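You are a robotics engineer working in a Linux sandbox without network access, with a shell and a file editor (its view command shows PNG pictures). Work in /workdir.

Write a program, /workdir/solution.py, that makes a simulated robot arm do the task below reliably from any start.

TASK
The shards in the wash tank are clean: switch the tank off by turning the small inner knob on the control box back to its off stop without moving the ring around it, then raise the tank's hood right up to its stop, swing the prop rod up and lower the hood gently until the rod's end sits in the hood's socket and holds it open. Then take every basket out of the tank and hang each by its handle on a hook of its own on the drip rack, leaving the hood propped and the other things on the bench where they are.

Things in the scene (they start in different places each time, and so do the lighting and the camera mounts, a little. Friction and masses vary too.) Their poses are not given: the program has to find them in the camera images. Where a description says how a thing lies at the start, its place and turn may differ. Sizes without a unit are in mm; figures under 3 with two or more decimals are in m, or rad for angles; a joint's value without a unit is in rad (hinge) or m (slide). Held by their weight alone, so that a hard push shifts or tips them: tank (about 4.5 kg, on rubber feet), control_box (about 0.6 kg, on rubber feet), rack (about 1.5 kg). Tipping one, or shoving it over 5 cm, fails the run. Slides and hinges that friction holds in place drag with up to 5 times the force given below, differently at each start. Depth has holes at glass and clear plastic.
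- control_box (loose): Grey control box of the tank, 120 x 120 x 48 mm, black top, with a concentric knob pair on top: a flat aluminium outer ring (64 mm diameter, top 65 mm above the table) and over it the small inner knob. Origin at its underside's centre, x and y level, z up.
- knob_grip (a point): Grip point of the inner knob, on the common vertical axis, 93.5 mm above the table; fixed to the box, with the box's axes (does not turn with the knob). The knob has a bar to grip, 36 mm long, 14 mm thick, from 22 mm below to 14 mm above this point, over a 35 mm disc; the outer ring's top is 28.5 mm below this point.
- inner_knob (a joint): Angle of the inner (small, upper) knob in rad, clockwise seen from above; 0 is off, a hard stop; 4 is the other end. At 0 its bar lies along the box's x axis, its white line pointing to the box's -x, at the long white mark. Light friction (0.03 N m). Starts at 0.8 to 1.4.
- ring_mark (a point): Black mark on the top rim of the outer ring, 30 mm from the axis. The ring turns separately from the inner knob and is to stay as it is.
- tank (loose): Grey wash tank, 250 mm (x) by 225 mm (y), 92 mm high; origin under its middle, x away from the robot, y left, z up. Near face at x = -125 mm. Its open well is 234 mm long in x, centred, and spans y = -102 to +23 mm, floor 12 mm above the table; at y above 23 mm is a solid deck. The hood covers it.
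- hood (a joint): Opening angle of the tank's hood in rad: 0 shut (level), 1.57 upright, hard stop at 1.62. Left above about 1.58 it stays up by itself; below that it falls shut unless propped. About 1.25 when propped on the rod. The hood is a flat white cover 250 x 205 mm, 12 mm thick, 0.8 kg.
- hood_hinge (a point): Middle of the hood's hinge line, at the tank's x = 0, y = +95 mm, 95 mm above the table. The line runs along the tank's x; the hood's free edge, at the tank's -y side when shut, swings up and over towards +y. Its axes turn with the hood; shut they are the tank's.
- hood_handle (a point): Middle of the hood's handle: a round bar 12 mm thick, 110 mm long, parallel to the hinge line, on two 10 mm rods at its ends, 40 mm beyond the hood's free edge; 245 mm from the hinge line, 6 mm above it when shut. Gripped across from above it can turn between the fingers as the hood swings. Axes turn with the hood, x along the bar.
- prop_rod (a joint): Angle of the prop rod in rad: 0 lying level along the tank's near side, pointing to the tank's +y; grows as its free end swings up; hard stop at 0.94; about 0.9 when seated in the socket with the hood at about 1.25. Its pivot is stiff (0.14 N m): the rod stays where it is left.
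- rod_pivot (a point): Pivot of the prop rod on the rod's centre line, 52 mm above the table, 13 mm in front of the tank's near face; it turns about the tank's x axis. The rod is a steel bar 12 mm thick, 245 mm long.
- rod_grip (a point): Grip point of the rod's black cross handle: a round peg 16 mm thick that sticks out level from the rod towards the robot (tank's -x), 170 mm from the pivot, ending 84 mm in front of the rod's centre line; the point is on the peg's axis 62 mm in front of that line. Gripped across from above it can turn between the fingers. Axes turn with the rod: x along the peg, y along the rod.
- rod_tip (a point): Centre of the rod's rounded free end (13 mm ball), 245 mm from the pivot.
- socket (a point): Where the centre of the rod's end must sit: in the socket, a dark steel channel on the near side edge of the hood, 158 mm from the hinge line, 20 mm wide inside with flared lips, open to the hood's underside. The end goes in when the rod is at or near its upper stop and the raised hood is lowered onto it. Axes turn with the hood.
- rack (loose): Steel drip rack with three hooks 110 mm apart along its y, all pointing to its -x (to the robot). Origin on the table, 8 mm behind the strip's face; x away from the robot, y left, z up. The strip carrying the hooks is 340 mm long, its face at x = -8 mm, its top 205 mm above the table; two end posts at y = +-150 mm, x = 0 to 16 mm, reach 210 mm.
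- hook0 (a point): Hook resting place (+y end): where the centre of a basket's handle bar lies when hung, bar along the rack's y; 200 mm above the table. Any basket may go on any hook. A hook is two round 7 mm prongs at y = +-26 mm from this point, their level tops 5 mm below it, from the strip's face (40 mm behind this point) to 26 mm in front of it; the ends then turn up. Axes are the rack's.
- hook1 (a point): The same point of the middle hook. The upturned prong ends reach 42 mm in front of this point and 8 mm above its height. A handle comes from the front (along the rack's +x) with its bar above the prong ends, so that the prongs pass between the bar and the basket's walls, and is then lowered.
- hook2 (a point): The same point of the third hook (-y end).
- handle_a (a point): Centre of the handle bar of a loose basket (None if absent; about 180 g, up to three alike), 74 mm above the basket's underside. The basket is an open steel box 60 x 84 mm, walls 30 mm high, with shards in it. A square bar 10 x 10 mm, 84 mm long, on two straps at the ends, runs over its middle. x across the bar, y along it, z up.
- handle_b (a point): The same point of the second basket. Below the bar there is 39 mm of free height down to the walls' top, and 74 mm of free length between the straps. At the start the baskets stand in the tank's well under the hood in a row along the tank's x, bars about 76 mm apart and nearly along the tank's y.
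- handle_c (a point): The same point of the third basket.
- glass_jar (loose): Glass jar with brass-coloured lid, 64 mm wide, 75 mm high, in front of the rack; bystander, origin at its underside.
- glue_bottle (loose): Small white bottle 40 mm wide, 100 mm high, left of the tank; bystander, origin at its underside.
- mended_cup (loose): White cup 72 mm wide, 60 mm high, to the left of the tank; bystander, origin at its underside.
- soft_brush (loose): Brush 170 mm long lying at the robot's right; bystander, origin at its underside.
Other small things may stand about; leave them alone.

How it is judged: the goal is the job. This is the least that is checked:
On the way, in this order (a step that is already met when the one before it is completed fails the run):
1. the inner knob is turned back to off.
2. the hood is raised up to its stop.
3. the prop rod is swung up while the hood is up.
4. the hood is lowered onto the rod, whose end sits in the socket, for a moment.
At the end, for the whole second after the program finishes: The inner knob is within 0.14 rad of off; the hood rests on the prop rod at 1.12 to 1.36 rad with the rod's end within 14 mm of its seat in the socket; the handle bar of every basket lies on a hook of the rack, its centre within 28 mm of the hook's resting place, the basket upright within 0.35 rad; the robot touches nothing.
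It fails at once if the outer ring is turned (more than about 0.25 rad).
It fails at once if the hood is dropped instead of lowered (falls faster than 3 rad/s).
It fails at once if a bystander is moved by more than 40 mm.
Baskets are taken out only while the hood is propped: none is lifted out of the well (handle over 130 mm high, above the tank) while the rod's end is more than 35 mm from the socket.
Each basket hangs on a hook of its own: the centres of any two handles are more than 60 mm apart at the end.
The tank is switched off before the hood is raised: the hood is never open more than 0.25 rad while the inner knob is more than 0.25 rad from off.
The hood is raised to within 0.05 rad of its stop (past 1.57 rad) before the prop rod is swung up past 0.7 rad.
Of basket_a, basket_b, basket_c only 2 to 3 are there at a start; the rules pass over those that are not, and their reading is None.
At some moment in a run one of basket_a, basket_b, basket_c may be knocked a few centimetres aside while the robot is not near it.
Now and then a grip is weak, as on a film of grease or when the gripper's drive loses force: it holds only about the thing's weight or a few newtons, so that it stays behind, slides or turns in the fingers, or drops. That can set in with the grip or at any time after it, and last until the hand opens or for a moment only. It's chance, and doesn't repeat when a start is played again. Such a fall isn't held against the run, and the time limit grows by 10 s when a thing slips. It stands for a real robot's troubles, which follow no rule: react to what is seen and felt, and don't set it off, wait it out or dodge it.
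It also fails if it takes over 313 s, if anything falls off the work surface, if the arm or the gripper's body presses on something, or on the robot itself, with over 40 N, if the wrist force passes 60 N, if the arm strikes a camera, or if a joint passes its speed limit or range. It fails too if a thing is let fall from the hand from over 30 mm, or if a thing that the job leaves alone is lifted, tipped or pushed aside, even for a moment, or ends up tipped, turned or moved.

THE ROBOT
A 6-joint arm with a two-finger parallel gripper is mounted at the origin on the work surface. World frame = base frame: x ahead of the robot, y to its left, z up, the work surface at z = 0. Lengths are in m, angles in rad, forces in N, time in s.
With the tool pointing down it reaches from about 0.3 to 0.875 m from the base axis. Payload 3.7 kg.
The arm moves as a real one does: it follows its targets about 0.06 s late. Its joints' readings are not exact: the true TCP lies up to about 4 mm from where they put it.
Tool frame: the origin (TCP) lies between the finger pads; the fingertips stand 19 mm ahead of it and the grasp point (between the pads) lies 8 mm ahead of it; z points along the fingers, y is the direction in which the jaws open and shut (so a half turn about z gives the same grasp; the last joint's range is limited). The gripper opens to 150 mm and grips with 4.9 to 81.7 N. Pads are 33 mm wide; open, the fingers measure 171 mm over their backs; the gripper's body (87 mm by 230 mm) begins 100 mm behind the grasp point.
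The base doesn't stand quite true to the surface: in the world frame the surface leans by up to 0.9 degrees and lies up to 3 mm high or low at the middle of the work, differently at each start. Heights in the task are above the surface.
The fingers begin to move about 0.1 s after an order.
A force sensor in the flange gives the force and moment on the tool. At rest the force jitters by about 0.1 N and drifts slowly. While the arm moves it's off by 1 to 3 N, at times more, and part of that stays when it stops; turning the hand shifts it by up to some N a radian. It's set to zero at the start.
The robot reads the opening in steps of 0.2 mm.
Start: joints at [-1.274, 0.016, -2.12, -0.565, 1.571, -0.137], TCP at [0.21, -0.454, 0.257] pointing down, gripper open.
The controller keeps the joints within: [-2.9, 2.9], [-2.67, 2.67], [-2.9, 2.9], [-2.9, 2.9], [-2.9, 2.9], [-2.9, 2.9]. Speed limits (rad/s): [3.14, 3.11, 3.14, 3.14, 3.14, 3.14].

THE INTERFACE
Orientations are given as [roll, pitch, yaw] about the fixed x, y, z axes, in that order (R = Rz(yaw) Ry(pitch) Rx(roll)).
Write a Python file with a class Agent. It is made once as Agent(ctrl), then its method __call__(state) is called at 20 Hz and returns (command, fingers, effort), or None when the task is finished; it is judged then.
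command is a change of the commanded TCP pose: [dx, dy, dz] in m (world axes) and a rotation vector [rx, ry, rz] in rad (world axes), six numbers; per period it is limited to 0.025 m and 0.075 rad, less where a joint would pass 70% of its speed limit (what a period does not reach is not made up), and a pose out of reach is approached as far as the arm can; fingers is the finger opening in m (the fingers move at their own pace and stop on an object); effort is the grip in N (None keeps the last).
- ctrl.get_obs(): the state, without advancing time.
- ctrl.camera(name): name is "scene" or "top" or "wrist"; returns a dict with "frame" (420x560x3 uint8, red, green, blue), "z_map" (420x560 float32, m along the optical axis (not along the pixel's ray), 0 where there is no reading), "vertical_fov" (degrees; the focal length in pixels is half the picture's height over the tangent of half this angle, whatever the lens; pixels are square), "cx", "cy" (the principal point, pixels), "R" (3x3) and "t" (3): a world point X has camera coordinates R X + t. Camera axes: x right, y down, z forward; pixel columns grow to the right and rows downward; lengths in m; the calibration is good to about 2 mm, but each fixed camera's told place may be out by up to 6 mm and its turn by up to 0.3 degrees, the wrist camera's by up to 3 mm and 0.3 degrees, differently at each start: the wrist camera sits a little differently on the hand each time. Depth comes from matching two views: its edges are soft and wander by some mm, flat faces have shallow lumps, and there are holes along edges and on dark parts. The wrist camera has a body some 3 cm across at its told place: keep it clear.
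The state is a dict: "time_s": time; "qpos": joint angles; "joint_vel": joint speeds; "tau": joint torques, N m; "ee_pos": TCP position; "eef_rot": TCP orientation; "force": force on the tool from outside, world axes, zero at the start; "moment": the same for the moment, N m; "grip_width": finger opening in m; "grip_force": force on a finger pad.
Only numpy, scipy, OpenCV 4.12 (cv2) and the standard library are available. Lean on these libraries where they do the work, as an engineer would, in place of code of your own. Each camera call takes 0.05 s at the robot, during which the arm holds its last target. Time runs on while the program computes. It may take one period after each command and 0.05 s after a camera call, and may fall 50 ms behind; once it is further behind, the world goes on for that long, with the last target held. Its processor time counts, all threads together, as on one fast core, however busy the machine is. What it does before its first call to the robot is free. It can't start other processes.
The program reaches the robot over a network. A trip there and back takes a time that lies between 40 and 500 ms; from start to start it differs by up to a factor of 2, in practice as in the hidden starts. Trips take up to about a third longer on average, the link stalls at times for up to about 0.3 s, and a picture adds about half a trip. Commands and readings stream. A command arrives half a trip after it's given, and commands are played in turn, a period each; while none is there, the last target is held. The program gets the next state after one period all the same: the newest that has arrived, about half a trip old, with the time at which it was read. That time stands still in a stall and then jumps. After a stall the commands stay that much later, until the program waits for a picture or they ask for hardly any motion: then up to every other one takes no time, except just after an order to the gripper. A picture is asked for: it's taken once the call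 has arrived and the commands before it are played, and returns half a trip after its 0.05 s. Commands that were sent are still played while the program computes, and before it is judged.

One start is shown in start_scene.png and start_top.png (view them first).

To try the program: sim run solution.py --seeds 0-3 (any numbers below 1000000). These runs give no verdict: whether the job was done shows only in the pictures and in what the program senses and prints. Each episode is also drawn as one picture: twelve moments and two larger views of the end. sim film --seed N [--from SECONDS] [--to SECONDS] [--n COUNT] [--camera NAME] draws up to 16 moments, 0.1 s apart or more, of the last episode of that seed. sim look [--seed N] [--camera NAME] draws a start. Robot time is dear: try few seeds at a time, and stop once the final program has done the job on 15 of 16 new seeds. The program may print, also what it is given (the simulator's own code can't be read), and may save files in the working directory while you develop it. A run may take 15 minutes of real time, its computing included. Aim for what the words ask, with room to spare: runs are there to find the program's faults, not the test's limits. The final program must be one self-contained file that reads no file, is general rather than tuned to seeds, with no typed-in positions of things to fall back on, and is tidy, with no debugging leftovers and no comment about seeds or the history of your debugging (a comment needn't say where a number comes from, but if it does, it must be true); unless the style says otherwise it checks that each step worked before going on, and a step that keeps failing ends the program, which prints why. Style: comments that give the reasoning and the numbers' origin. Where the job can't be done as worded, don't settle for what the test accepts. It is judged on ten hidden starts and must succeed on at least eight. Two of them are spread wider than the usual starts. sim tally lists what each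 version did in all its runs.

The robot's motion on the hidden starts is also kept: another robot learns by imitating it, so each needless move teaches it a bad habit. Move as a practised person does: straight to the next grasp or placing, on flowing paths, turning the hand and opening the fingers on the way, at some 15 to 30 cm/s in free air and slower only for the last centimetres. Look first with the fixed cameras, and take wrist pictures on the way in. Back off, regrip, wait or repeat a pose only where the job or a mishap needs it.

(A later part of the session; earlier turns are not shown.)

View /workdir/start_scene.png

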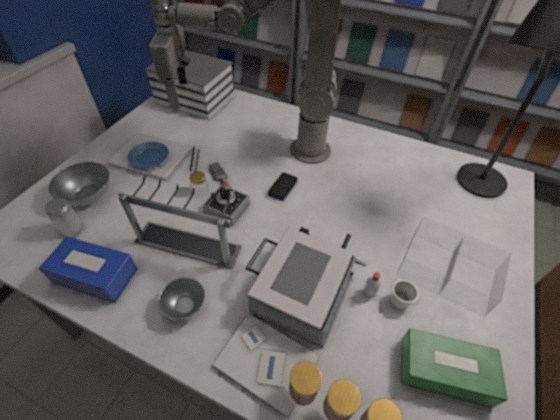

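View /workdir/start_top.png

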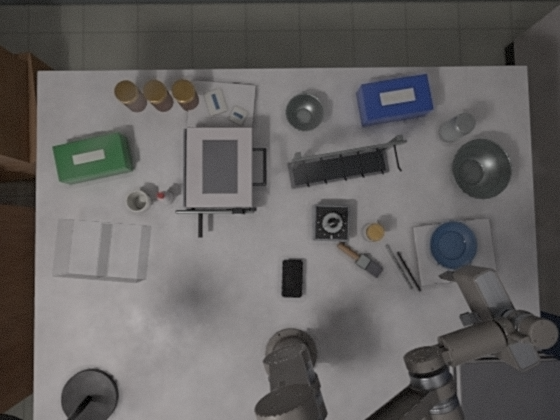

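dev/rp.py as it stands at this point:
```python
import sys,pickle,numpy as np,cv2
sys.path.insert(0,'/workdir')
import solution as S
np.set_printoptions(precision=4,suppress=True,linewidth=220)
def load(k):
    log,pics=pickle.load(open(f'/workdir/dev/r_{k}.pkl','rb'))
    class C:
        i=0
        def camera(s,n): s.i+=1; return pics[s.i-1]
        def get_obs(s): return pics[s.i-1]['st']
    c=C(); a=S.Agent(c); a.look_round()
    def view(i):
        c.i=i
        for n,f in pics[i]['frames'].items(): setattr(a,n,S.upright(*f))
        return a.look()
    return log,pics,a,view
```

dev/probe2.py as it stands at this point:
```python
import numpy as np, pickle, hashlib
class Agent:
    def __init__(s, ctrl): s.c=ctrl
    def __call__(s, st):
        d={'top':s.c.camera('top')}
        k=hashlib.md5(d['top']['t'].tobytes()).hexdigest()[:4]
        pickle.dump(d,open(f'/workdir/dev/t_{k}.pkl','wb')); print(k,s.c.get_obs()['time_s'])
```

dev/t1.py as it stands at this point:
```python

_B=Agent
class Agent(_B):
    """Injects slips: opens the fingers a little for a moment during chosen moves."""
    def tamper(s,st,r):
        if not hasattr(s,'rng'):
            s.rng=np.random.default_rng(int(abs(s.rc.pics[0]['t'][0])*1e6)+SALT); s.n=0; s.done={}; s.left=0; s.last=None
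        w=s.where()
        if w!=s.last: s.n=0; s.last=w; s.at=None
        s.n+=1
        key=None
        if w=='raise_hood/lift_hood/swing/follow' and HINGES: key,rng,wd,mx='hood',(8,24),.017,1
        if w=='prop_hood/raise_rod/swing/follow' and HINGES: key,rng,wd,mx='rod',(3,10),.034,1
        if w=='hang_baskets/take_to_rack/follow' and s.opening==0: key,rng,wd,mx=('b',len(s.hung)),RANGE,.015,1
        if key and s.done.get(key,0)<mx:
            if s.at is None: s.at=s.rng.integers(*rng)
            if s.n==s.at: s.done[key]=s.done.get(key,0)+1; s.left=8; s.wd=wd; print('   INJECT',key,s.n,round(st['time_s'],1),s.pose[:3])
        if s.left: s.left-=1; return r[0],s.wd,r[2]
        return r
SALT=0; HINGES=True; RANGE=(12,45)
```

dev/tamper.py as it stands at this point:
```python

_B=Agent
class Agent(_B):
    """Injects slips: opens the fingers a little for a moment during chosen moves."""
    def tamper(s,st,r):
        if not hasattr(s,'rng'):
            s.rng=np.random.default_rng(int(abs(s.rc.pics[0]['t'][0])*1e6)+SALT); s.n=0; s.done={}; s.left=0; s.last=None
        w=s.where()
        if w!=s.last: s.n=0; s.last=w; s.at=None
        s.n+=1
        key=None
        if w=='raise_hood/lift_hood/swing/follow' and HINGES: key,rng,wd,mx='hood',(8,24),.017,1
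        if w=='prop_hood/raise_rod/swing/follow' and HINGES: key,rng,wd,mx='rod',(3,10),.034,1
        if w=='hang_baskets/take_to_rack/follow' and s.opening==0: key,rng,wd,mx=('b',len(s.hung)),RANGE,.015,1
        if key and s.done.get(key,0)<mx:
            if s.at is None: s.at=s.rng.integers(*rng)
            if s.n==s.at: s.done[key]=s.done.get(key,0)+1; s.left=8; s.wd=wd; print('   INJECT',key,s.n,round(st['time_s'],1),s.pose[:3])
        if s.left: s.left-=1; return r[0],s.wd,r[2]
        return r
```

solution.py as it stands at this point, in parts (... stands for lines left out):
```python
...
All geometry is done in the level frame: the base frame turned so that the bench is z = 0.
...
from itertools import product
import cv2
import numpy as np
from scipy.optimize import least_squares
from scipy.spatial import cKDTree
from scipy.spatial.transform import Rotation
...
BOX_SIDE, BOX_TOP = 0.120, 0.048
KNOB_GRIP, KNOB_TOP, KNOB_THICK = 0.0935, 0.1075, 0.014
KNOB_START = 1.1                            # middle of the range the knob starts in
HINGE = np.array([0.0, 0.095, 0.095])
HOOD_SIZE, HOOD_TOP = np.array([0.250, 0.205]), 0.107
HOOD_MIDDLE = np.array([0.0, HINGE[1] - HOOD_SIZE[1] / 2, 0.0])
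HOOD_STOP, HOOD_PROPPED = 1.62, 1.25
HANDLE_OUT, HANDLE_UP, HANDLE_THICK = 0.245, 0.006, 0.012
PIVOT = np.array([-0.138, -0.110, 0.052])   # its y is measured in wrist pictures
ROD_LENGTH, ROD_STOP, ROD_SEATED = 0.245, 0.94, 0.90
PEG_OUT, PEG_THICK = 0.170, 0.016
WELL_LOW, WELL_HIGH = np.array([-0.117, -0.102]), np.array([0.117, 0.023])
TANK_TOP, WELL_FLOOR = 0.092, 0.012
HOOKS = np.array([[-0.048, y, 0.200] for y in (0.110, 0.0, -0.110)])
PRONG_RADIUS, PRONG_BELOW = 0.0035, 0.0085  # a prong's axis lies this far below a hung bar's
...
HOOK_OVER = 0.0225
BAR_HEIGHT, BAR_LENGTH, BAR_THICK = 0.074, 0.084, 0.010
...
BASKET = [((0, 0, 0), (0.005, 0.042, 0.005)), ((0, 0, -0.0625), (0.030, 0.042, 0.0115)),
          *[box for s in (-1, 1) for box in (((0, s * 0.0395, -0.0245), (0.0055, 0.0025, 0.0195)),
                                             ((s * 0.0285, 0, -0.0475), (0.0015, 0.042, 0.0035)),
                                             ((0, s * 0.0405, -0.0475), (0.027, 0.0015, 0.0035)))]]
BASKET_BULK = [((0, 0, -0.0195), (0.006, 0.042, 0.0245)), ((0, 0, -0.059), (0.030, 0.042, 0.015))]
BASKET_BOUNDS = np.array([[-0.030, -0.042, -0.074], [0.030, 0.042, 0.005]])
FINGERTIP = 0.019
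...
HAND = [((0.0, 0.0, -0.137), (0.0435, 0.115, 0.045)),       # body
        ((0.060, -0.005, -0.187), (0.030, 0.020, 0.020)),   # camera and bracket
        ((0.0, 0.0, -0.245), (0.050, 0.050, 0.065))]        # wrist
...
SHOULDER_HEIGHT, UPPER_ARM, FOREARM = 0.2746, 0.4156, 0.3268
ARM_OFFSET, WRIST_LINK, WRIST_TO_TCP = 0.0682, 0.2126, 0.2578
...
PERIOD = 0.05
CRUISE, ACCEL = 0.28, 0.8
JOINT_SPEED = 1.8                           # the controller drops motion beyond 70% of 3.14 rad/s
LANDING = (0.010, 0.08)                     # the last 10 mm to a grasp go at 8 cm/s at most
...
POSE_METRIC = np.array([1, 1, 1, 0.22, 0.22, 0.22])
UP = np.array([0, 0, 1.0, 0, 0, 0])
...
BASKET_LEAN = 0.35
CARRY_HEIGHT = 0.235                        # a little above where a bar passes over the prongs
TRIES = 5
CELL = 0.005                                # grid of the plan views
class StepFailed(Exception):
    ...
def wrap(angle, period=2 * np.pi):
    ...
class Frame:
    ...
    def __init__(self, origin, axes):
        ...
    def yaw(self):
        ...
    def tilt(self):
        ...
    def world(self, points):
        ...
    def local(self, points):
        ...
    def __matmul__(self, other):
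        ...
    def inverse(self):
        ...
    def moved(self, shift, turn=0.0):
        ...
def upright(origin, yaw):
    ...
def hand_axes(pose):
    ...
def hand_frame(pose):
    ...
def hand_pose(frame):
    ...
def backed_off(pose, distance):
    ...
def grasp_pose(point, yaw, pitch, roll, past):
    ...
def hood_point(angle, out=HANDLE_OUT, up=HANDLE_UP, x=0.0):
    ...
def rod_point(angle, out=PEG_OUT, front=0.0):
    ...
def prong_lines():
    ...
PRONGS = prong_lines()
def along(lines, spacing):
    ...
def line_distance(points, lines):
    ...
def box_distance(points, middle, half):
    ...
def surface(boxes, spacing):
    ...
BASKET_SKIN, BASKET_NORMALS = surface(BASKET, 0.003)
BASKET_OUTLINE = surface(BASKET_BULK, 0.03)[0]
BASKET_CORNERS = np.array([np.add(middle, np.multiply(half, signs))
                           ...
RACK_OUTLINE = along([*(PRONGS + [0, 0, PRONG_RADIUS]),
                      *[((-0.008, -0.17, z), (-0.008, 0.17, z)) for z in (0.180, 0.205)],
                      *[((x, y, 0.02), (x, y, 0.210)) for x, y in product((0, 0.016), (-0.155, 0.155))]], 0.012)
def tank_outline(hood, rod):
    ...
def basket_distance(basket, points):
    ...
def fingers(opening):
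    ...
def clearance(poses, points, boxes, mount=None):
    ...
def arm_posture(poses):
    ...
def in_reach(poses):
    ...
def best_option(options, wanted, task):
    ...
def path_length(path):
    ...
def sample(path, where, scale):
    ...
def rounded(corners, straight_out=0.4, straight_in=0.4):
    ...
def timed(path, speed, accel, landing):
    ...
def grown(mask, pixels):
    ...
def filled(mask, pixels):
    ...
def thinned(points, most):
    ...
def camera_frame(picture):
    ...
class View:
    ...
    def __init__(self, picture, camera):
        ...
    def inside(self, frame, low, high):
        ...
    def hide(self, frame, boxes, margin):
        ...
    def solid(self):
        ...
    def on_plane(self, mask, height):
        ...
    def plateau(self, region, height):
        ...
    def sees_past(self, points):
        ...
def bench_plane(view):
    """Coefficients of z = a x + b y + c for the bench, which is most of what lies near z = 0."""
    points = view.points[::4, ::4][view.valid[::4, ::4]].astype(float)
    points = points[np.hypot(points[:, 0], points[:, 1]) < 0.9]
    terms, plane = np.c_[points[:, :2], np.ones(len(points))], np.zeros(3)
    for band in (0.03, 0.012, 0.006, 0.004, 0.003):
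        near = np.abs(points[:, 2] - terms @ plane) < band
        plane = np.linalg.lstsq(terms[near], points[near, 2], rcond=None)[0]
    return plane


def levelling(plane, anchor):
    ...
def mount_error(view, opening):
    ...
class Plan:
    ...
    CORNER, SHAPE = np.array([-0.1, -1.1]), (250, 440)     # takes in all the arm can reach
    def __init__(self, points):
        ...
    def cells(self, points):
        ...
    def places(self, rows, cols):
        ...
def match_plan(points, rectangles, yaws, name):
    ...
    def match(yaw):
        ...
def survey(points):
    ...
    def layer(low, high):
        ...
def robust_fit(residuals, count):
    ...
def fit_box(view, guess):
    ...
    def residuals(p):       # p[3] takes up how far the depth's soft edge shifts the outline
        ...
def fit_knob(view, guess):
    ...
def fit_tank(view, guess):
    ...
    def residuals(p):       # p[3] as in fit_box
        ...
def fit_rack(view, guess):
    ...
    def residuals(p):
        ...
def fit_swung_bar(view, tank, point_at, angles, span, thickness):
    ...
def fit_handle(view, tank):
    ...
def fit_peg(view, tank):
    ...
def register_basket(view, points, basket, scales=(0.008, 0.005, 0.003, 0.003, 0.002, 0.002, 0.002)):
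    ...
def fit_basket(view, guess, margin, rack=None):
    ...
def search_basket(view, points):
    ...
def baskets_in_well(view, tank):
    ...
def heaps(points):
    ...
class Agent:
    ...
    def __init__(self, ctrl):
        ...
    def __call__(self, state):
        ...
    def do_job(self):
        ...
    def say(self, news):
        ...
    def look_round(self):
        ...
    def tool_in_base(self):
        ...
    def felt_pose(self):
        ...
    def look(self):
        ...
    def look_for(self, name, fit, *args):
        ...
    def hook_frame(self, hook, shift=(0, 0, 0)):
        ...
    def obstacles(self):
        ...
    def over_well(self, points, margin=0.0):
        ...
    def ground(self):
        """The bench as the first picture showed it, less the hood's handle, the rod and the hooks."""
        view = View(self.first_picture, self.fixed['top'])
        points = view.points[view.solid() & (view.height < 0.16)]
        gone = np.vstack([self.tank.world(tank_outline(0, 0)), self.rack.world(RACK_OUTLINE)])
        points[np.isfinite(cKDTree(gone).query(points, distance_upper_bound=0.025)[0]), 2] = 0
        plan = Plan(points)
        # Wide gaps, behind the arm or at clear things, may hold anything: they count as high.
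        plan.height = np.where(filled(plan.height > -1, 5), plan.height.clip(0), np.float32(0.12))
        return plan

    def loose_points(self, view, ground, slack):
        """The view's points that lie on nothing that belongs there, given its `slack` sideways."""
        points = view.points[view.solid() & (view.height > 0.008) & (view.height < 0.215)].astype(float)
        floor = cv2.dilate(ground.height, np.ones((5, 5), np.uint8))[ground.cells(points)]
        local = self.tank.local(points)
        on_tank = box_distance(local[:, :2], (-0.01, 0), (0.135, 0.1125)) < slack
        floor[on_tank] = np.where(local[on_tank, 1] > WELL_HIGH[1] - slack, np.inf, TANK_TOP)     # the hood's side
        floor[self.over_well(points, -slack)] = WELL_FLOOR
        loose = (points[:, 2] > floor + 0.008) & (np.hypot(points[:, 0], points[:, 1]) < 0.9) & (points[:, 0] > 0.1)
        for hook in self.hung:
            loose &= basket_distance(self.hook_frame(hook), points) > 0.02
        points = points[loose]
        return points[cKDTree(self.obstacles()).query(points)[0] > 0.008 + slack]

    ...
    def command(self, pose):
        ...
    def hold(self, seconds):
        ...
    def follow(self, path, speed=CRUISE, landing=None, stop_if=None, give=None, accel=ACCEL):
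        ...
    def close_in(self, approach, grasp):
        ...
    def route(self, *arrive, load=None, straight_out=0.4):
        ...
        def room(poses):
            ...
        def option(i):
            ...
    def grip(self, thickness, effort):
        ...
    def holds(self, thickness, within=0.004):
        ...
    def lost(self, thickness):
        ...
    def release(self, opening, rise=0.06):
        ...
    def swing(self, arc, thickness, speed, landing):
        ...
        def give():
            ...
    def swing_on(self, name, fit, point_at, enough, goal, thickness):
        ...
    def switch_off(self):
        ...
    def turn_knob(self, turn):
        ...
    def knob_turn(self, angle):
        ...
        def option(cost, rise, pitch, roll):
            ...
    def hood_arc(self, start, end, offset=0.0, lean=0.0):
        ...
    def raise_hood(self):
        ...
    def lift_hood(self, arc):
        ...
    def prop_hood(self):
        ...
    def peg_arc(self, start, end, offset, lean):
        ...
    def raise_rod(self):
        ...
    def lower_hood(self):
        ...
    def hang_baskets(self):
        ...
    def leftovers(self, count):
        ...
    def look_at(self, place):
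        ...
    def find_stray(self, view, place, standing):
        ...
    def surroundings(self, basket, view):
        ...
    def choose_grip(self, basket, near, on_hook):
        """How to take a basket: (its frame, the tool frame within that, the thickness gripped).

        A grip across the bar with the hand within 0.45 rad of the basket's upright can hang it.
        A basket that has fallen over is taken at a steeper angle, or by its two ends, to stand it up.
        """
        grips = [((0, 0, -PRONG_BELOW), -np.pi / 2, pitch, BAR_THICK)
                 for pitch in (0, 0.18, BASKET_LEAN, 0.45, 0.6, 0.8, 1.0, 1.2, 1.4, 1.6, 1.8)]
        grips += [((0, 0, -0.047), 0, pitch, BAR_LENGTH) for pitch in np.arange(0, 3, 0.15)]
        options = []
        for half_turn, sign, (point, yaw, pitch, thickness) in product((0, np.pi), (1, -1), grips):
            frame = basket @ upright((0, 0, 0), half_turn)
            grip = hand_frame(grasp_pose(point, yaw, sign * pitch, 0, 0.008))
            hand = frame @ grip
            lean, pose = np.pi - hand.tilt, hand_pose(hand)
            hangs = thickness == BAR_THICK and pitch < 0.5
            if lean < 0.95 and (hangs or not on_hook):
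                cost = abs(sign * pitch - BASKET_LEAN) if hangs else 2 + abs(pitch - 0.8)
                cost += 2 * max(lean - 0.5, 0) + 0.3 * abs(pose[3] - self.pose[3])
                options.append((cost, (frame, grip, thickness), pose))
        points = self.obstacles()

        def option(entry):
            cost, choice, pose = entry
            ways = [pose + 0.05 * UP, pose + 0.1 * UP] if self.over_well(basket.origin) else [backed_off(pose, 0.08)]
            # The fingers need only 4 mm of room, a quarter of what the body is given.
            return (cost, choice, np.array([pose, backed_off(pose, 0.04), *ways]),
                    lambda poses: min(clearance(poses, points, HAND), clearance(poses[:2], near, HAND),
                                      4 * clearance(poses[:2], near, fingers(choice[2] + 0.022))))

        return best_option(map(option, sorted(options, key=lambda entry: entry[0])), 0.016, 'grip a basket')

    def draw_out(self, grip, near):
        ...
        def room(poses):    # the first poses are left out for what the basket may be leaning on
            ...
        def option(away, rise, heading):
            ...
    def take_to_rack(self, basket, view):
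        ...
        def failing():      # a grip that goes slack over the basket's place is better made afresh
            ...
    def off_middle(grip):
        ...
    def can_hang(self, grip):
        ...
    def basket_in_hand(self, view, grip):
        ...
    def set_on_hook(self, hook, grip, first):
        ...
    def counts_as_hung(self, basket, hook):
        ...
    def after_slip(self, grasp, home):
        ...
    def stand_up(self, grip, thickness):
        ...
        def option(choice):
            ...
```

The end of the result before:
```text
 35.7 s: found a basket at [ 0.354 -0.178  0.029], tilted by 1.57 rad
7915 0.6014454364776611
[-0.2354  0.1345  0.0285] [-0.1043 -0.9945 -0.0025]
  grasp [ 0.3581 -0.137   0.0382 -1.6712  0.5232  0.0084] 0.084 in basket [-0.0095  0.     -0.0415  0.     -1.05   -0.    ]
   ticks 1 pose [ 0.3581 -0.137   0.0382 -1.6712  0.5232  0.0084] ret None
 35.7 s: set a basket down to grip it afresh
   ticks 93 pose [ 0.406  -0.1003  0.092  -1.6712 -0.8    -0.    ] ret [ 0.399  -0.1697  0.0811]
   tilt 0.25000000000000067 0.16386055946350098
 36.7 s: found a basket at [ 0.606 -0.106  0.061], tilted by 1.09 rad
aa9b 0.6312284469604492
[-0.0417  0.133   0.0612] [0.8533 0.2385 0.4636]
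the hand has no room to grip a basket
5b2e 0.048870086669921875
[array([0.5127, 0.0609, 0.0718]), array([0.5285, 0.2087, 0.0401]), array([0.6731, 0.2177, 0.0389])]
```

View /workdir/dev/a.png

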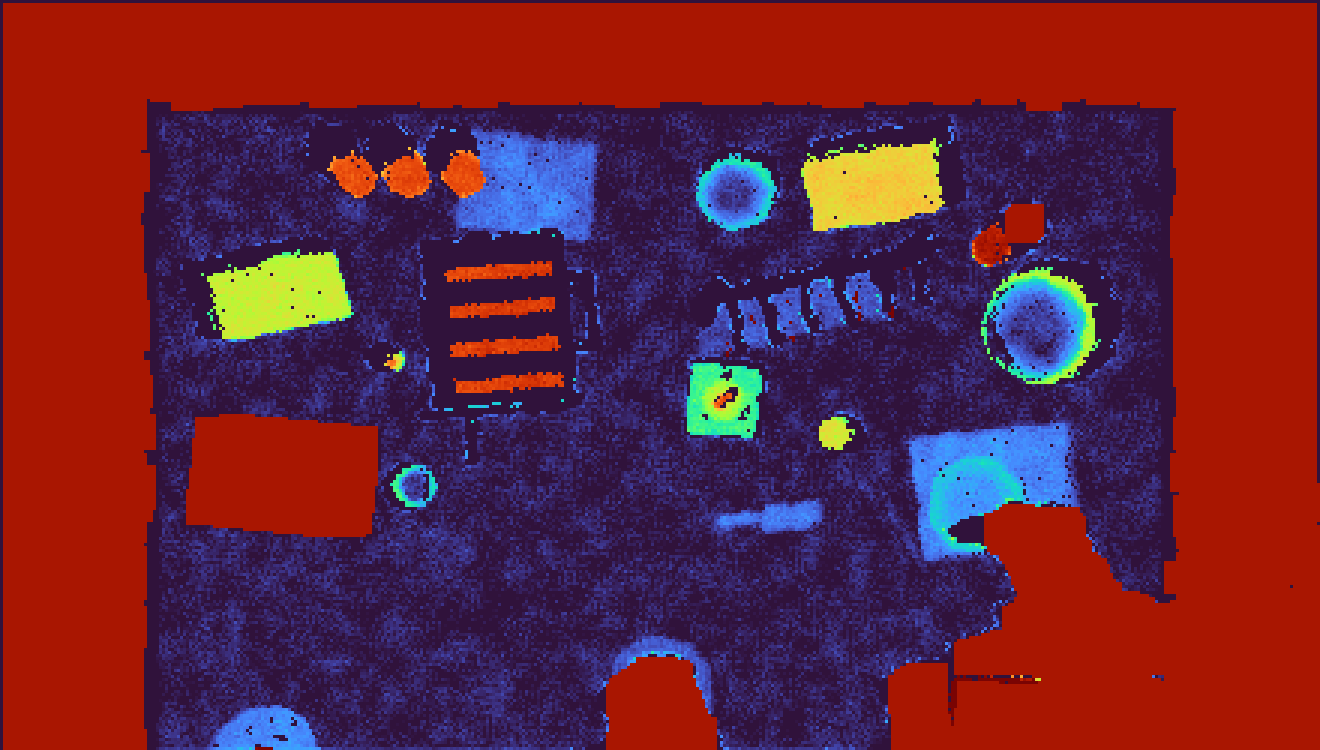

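```bash
cd /workdir; python3 - <<'E'
s=open('/workdir/solution.py').read()
a=s.index("        # Wide gaps, behind the arm"); b=s.index("        return plan\n")
s=s[:a]+'''        # Narrow gaps are shadows or dark, flat things; wide ones, as behind the arm, may hold anything.
        seen = plan.height > -1
        plan.height = np.select([filled(seen, 1), filled(seen, 5)], [plan.height.clip(0), 0.012], 0.12).astype(np.float32)
'''+s[b:]
open('/workdir/solution.py','w').write(s)
E
python3 - <<'E'
import sys,time; sys.path.insert(0,'/workdir/dev')
from rp import *
log,pics,a,view=load('aa9b'); a.hood,a.rod=1.24,.9; v=view(15); a.opening=.032
b=a.find_stray(v,a.pose[:3],[]); near=a.surroundings(b,v); pts=a.obstacles()
def spy(o,w,t):
    for c,ch,p,r in o:
        x=(S.in_reach(p),S.clearance(p,pts,S.HAND),S.clearance(p[:2],near,S.HAND),S.clearance(p[:2],near,S.fingers(ch[2]+.022)),S.clearance(p[:2],near,S.fingers(ch[2]+.010)))
        if x[1]>0: print(round(c,2),ch[2],p[0].round(2),np.array(x),S.arm_posture(p[:1]))
S.best_option=spy; a.choose_grip(b,near,False)
E
```

```text
 36.7 s: found a basket at [ 0.606 -0.106  0.061], tilted by 1.09 rad
3.37 0.084 [ 0.56 -0.12  0.05 -2.86  0.56  0.01] [1.     0.0225 0.     0.0151 0.0151] (array([[-0.4944,  1.0259,  2.4235, -2.3092,  1.2013,  2.4522]]), array([0.1786]))
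3.51 0.084 [ 0.56 -0.12  0.05  0.28 -0.56 -0.01] [1.     0.0225 0.     0.0151 0.0151] (array([[-0.4944,  1.0259,  2.4235, -2.3092,  1.2013, -0.6894]]), array([0.1786]))
3.82 0.084 [ 0.56 -0.12  0.05 -2.86  0.71  0.02] [1.     0.045  0.     0.0096 0.0096] (array([[-0.5479,  1.1947,  2.4097, -2.5698,  1.081 ,  2.4531]]), array([0.1348]))
3.96 0.084 [ 0.56 -0.12  0.05  0.28 -0.71 -0.02] [1.     0.045  0.     0.0096 0.0096] (array([[-0.5479,  1.1947,  2.4097, -2.5698,  1.081 , -0.6885]]), array([0.1348]))
4.27 0.084 [ 0.56 -0.12  0.05 -2.85  0.86  0.02] [0.     0.0637 0.     0.0036 0.0036] (array([[-0.6003,  1.3559,  2.349 , -2.7807,  0.9575,  2.4739]]), array([0.0869]))
4.42 0.084 [ 0.56 -0.12  0.05  0.29 -0.86 -0.02] [0.     0.0637 0.     0.0036 0.0036] (array([[-0.6003,  1.3559,  2.349 , -2.7807,  0.9575, -0.6677]]), array([0.0869]))
```

```bash
cd /workdir; python3 - <<'E'
s=open('/workdir/solution.py').read()
def rep(a,b):
    global s
    assert s.count(a)==1,(s.count(a),a)
    s=s.replace(a,b)
rep("""        grips += [((0, 0, -0.047), 0, pitch, BAR_LENGTH) for pitch in np.arange(0, 3, 0.15)]
""","""        # On an end wall: at the middle of its top edge or, in a tight place, at its nearer side.
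        grips += [(point, 0, pitch, BAR_LENGTH)
                  for point, pitch in product(((0, 0, -0.047), (0.022, 0, -0.056)), np.arange(0, 3, 0.15))]
""")
rep("grasp_pose(point, yaw, sign * pitch, 0, 0.008))","grasp_pose(np.multiply(point, (sign, 1, 1)), yaw, sign * pitch, 0, 0.008))")
rep("else 2 + abs(pitch - 0.8)","else 2 + abs(pitch - 0.8) + 20 * point[0]")
rep("""        floor[self.over_well(points, -slack)] = WELL_FLOOR
""","""        floor[self.over_well(points, -slack)] = WELL_FLOOR
        on_tray = box_distance(self.rack.local(points)[:, :2], (-0.02, 0), (0.06, 0.175)) < slack
        floor[on_tray] = np.maximum(floor[on_tray], 0.012)      # the rack's foot, estimated from pictures
""")
open('/workdir/solution.py','w').write(s)
E
cat > dev/dry.py <<'E'
import sys,time; sys.path.insert(0,'/workdir/dev')
from rp import *
def dry(a,g,w):
    n=0
    try:
        while True:
            next(g); n+=1
            a.state=dict(a.state,grip_width=w if a.opening==0 else a.opening,grip_force=30)
    except StopIteration as e: print('   ticks',n,'pose',a.pose,'ret',e.value)
for k,i in zip(sys.argv[1::2],sys.argv[2::2]):
    i=int(i); log,pics,a,view=load(k); a.hood,a.rod=1.24,.9; v=view(i); a.opening=.032
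    a.fixed['top'].origin+=(np.array(pics[4]['frames']['box'][0])-pics[3]['frames']['box'][0])*[1,1,0]
    t=time.time(); b=a.find_stray(v,a.pose[:3],[]); print(k,time.time()-t)
    if b:
        print(a.rack.local(b.origin),b.axes[:,2]); near=a.surroundings(b,v)
        try:
            f,g,th=a.choose_grip(b,near,False); print('  grasp',S.hand_pose(f@g),th,'in basket',S.hand_pose(g)); a.opening=th+.022; a.route(S.backed_off(S.hand_pose(f@g),.08),S.hand_pose(f@g))
            a.pose=S.hand_pose(f@g); a.opening=0; a.state=dict(a.state,grip_width=th); dry(a,a.draw_out(g,near),th)
            a.way_out=[np.r_[a.pose[:2],.235,a.pose[3:]]]; t=time.time(); dry(a,a.stand_up(g,th),th); print('   tilt',(S.hand_frame(a.pose)@g.inverse()).tilt,time.time()-t)
        except S.StepFailed as e: print(e)
E
python3 dev/dry.py aa9b 15 7915 13
sed -i "s/'hood',(8,24),.017,1/'hood',(8,24),.05,1/" dev/tamper.py; (cat dev/tamper.py; echo 'SALT=0; HINGES=True; RANGE=(12,45)') > dev/t1.py; dev/go 0,3,7 dev/t1.py
```

```text
 36.7 s: found a basket at [ 0.606 -0.106  0.061], tilted by 1.09 rad
aa9b 0.6081368923187256
[-0.0418  0.133   0.0611] [0.8525 0.2408 0.464 ]
  grasp [ 0.544  -0.1233  0.0647 -2.8672  0.4117  0.0124] 0.084 in basket [ 0.033   0.     -0.0552  0.      1.5    -0.    ]
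the hand has no room to draw a basket out
 35.7 s: found a basket at [ 0.354 -0.178  0.029], tilted by 1.57 rad
7915 0.5819849967956543
[-0.2354  0.1345  0.0285] [-0.1043 -0.9945 -0.0025]
  grasp [ 0.3581 -0.137   0.0382 -1.6712  0.5232  0.0084] 0.084 in basket [-0.0095  0.     -0.0415  0.     -1.05   -0.    ]
   ticks 1 pose [ 0.3581 -0.137   0.0382 -1.6712  0.5232  0.0084] ret None
 35.7 s: set a basket down to grip it afresh
   ticks 93 pose [ 0.406  -0.1003  0.092  -1.6712 -0.8    -0.    ] ret [ 0.399  -0.1697  0.0811]
   tilt 0.25000000000000067 0.15315628051757812
seed 0: ran (128.14 s, 7.02 s of it while the program computed)
  peaks (forces smoothed over 0.04 s; joint_speed as a share of its limit): {'wrist_N': 48.89, 'joint_speed': 0.51}
  printed:
      7.3 s: the knob is at -0.01 rad
       INJECT hood 18 11.5 [0.5959 0.1828 0.2267]
     13.8 s: the hood slipped from the fingers
     20.0 s: the hood is up at 1.620 rad
       INJECT rod 3 23.9 [0.3839 0.3422 0.0612]
     25.5 s: the rod slipped from the fingers
     29.3 s: the rod is up at 0.910 rad
     34.4 s: the hood rests at 1.240 rad
       INJECT ('b', 0) 28 39.9 [0.4598 0.0329 0.2296]
     40.9 s: a basket slipped from the fingers
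     41.9 s: found a basket at [ 0.345 -0.122  0.072], tilted by 0.00 rad
     45.7 s: the fingers missed a basket
     47.4 s: found a basket at [ 0.28  -0.11   0.072], tilted by 0.02 rad
     53.2 s: set a basket down to grip it afresh
     54.8 s: found a basket at [ 0.36  -0.099  0.072], tilted by 0.00 rad
     61.9 s: a basket hangs on hook 0, 1 mm from its resting place
       INJECT ('b', 1) 23 66.8 [0.4996 0.1432 0.2325]
     67.8 s: a basket slipped from the fingers
     68.8 s: found a basket at [0.476 0.147 0.088], tilted by 0.55 rad
     75.8 s: a basket hangs on hook 1, 1 mm from its resting place
       INJECT ('b', 2) 34 81.6 [ 0.5561 -0.0205  0.2962]
     82.6 s: a basket slipped from the fingers
     83.7 s: found a basket at [ 0.624 -0.023  0.03 ], tilted by 1.58 rad
     87.4 s: the fingers missed a basket
     89.4 s: found a basket at [ 0.586 -0.075  0.029], tilted by 1.57 rad
     96.4 s: set a basket down to grip it afresh
     97.7 s: found a basket at [ 0.62  -0.035  0.03 ], tilted by 1.57 rad
    103.8 s: set a basket down to grip it afresh
    105.0 s: found a basket at [ 0.622 -0.032  0.03 ], tilted by 1.57 rad
    111.0 s: set a basket down to grip it afresh
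    112.4 s: found a basket at [ 0.617 -0.035  0.03 ], tilted by 1.57 rad
    118.7 s: set a basket down to grip it afresh
    120.0 s: found a basket at [ 0.587 -0.036  0.029], tilted by 1.57 rad
    126.0 s: set a basket down to grip it afresh
    Stopped: a basket keeps escaping.
    REC 7915 126.0
seed 3: ran (44.93 s, 0.97 s of it while the program computed)
  peaks (forces smoothed over 0.04 s; joint_speed as a share of its limit): {'wrist_N': 17.36, 'joint_speed': 0.59}
  printed:
      7.6 s: the knob is at -0.01 rad
       INJECT hood 18 11.9 [0.6012 0.1109 0.2287]
     14.2 s: the hood slipped from the fingers
     20.6 s: the hood is up at 1.620 rad
       INJECT rod 5 24.6 [0.377  0.2493 0.0836]
     26.3 s: the rod slipped from the fingers
     29.8 s: the rod is up at 0.910 rad
     34.6 s: the hood rests at 1.238 rad
       INJECT ('b', 0) 30 40.4 [ 0.5132 -0.0713  0.2266]
     41.2 s: a basket slipped from the fingers
     42.2 s: found a basket at [ 0.618 -0.106  0.041], tilted by 1.56 rad
    Stopped: the hand has no room to grip a basket.
    REC aa9b 41.9
seed 7: ran (94.76 s, 4.72 s of it while the program computed)
  peaks (forces smoothed over 0.04 s; joint_speed as a share of its limit): {'wrist_N': 16.33, 'joint_speed': 0.58}
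  printed:
      7.0 s: the knob is at -0.01 rad
       INJECT hood 19 11.4 [0.6111 0.1484 0.2339]
     13.7 s: the hood slipped from the fingers
     19.9 s: the hood is up at 1.622 rad
       INJECT rod 5 23.9 [0.396  0.298  0.0796]
     25.4 s: the rod slipped from the fingers
     29.6 s: the rod is up at 0.928 rad
     34.3 s: the hood rests at 1.244 rad
       INJECT ('b', 0) 28 39.7 [0.5079 0.0077 0.2288]
     40.7 s: a basket slipped from the fingers
     44.2 s: found a basket at [0.492 0.115 0.03 ], tilted by 1.57 rad
     50.6 s: set a basket down to grip it afresh
     51.9 s: found a basket at [0.488 0.08  0.03 ], tilted by 1.56 rad
     58.7 s: set a basket down to grip it afresh
     60.4 s: found a basket at [0.417 0.046 0.073], tilted by 0.01 rad
     67.6 s: a basket hangs on hook 0, 3 mm from its resting place
       INJECT ('b', 1) 21 72.2 [0.5083 0.0872 0.2299]
     73.1 s: a basket slipped from the fingers
     74.2 s: found a basket at [0.631 0.026 0.007], tilted by 2.04 rad
     78.5 s: a basket slipped from the fingers
     79.8 s: found a basket at [0.632 0.026 0.007], tilted by 2.04 rad
     87.8 s: set a basket down to grip it afresh
     89.5 s: found a basket at [ 0.747 -0.001  0.074], tilted by 0.01 rad
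    Stopped: the hand has no room to get to its next place.
    REC 5b2e 92.7
seed 0 drawn, picture: /workdir/pics/film_30_0.png
seed 3 drawn, picture: /workdir/pics/film_30_3.png
seed 7 drawn, picture: /workdir/pics/film_30_7.png
3 run
```

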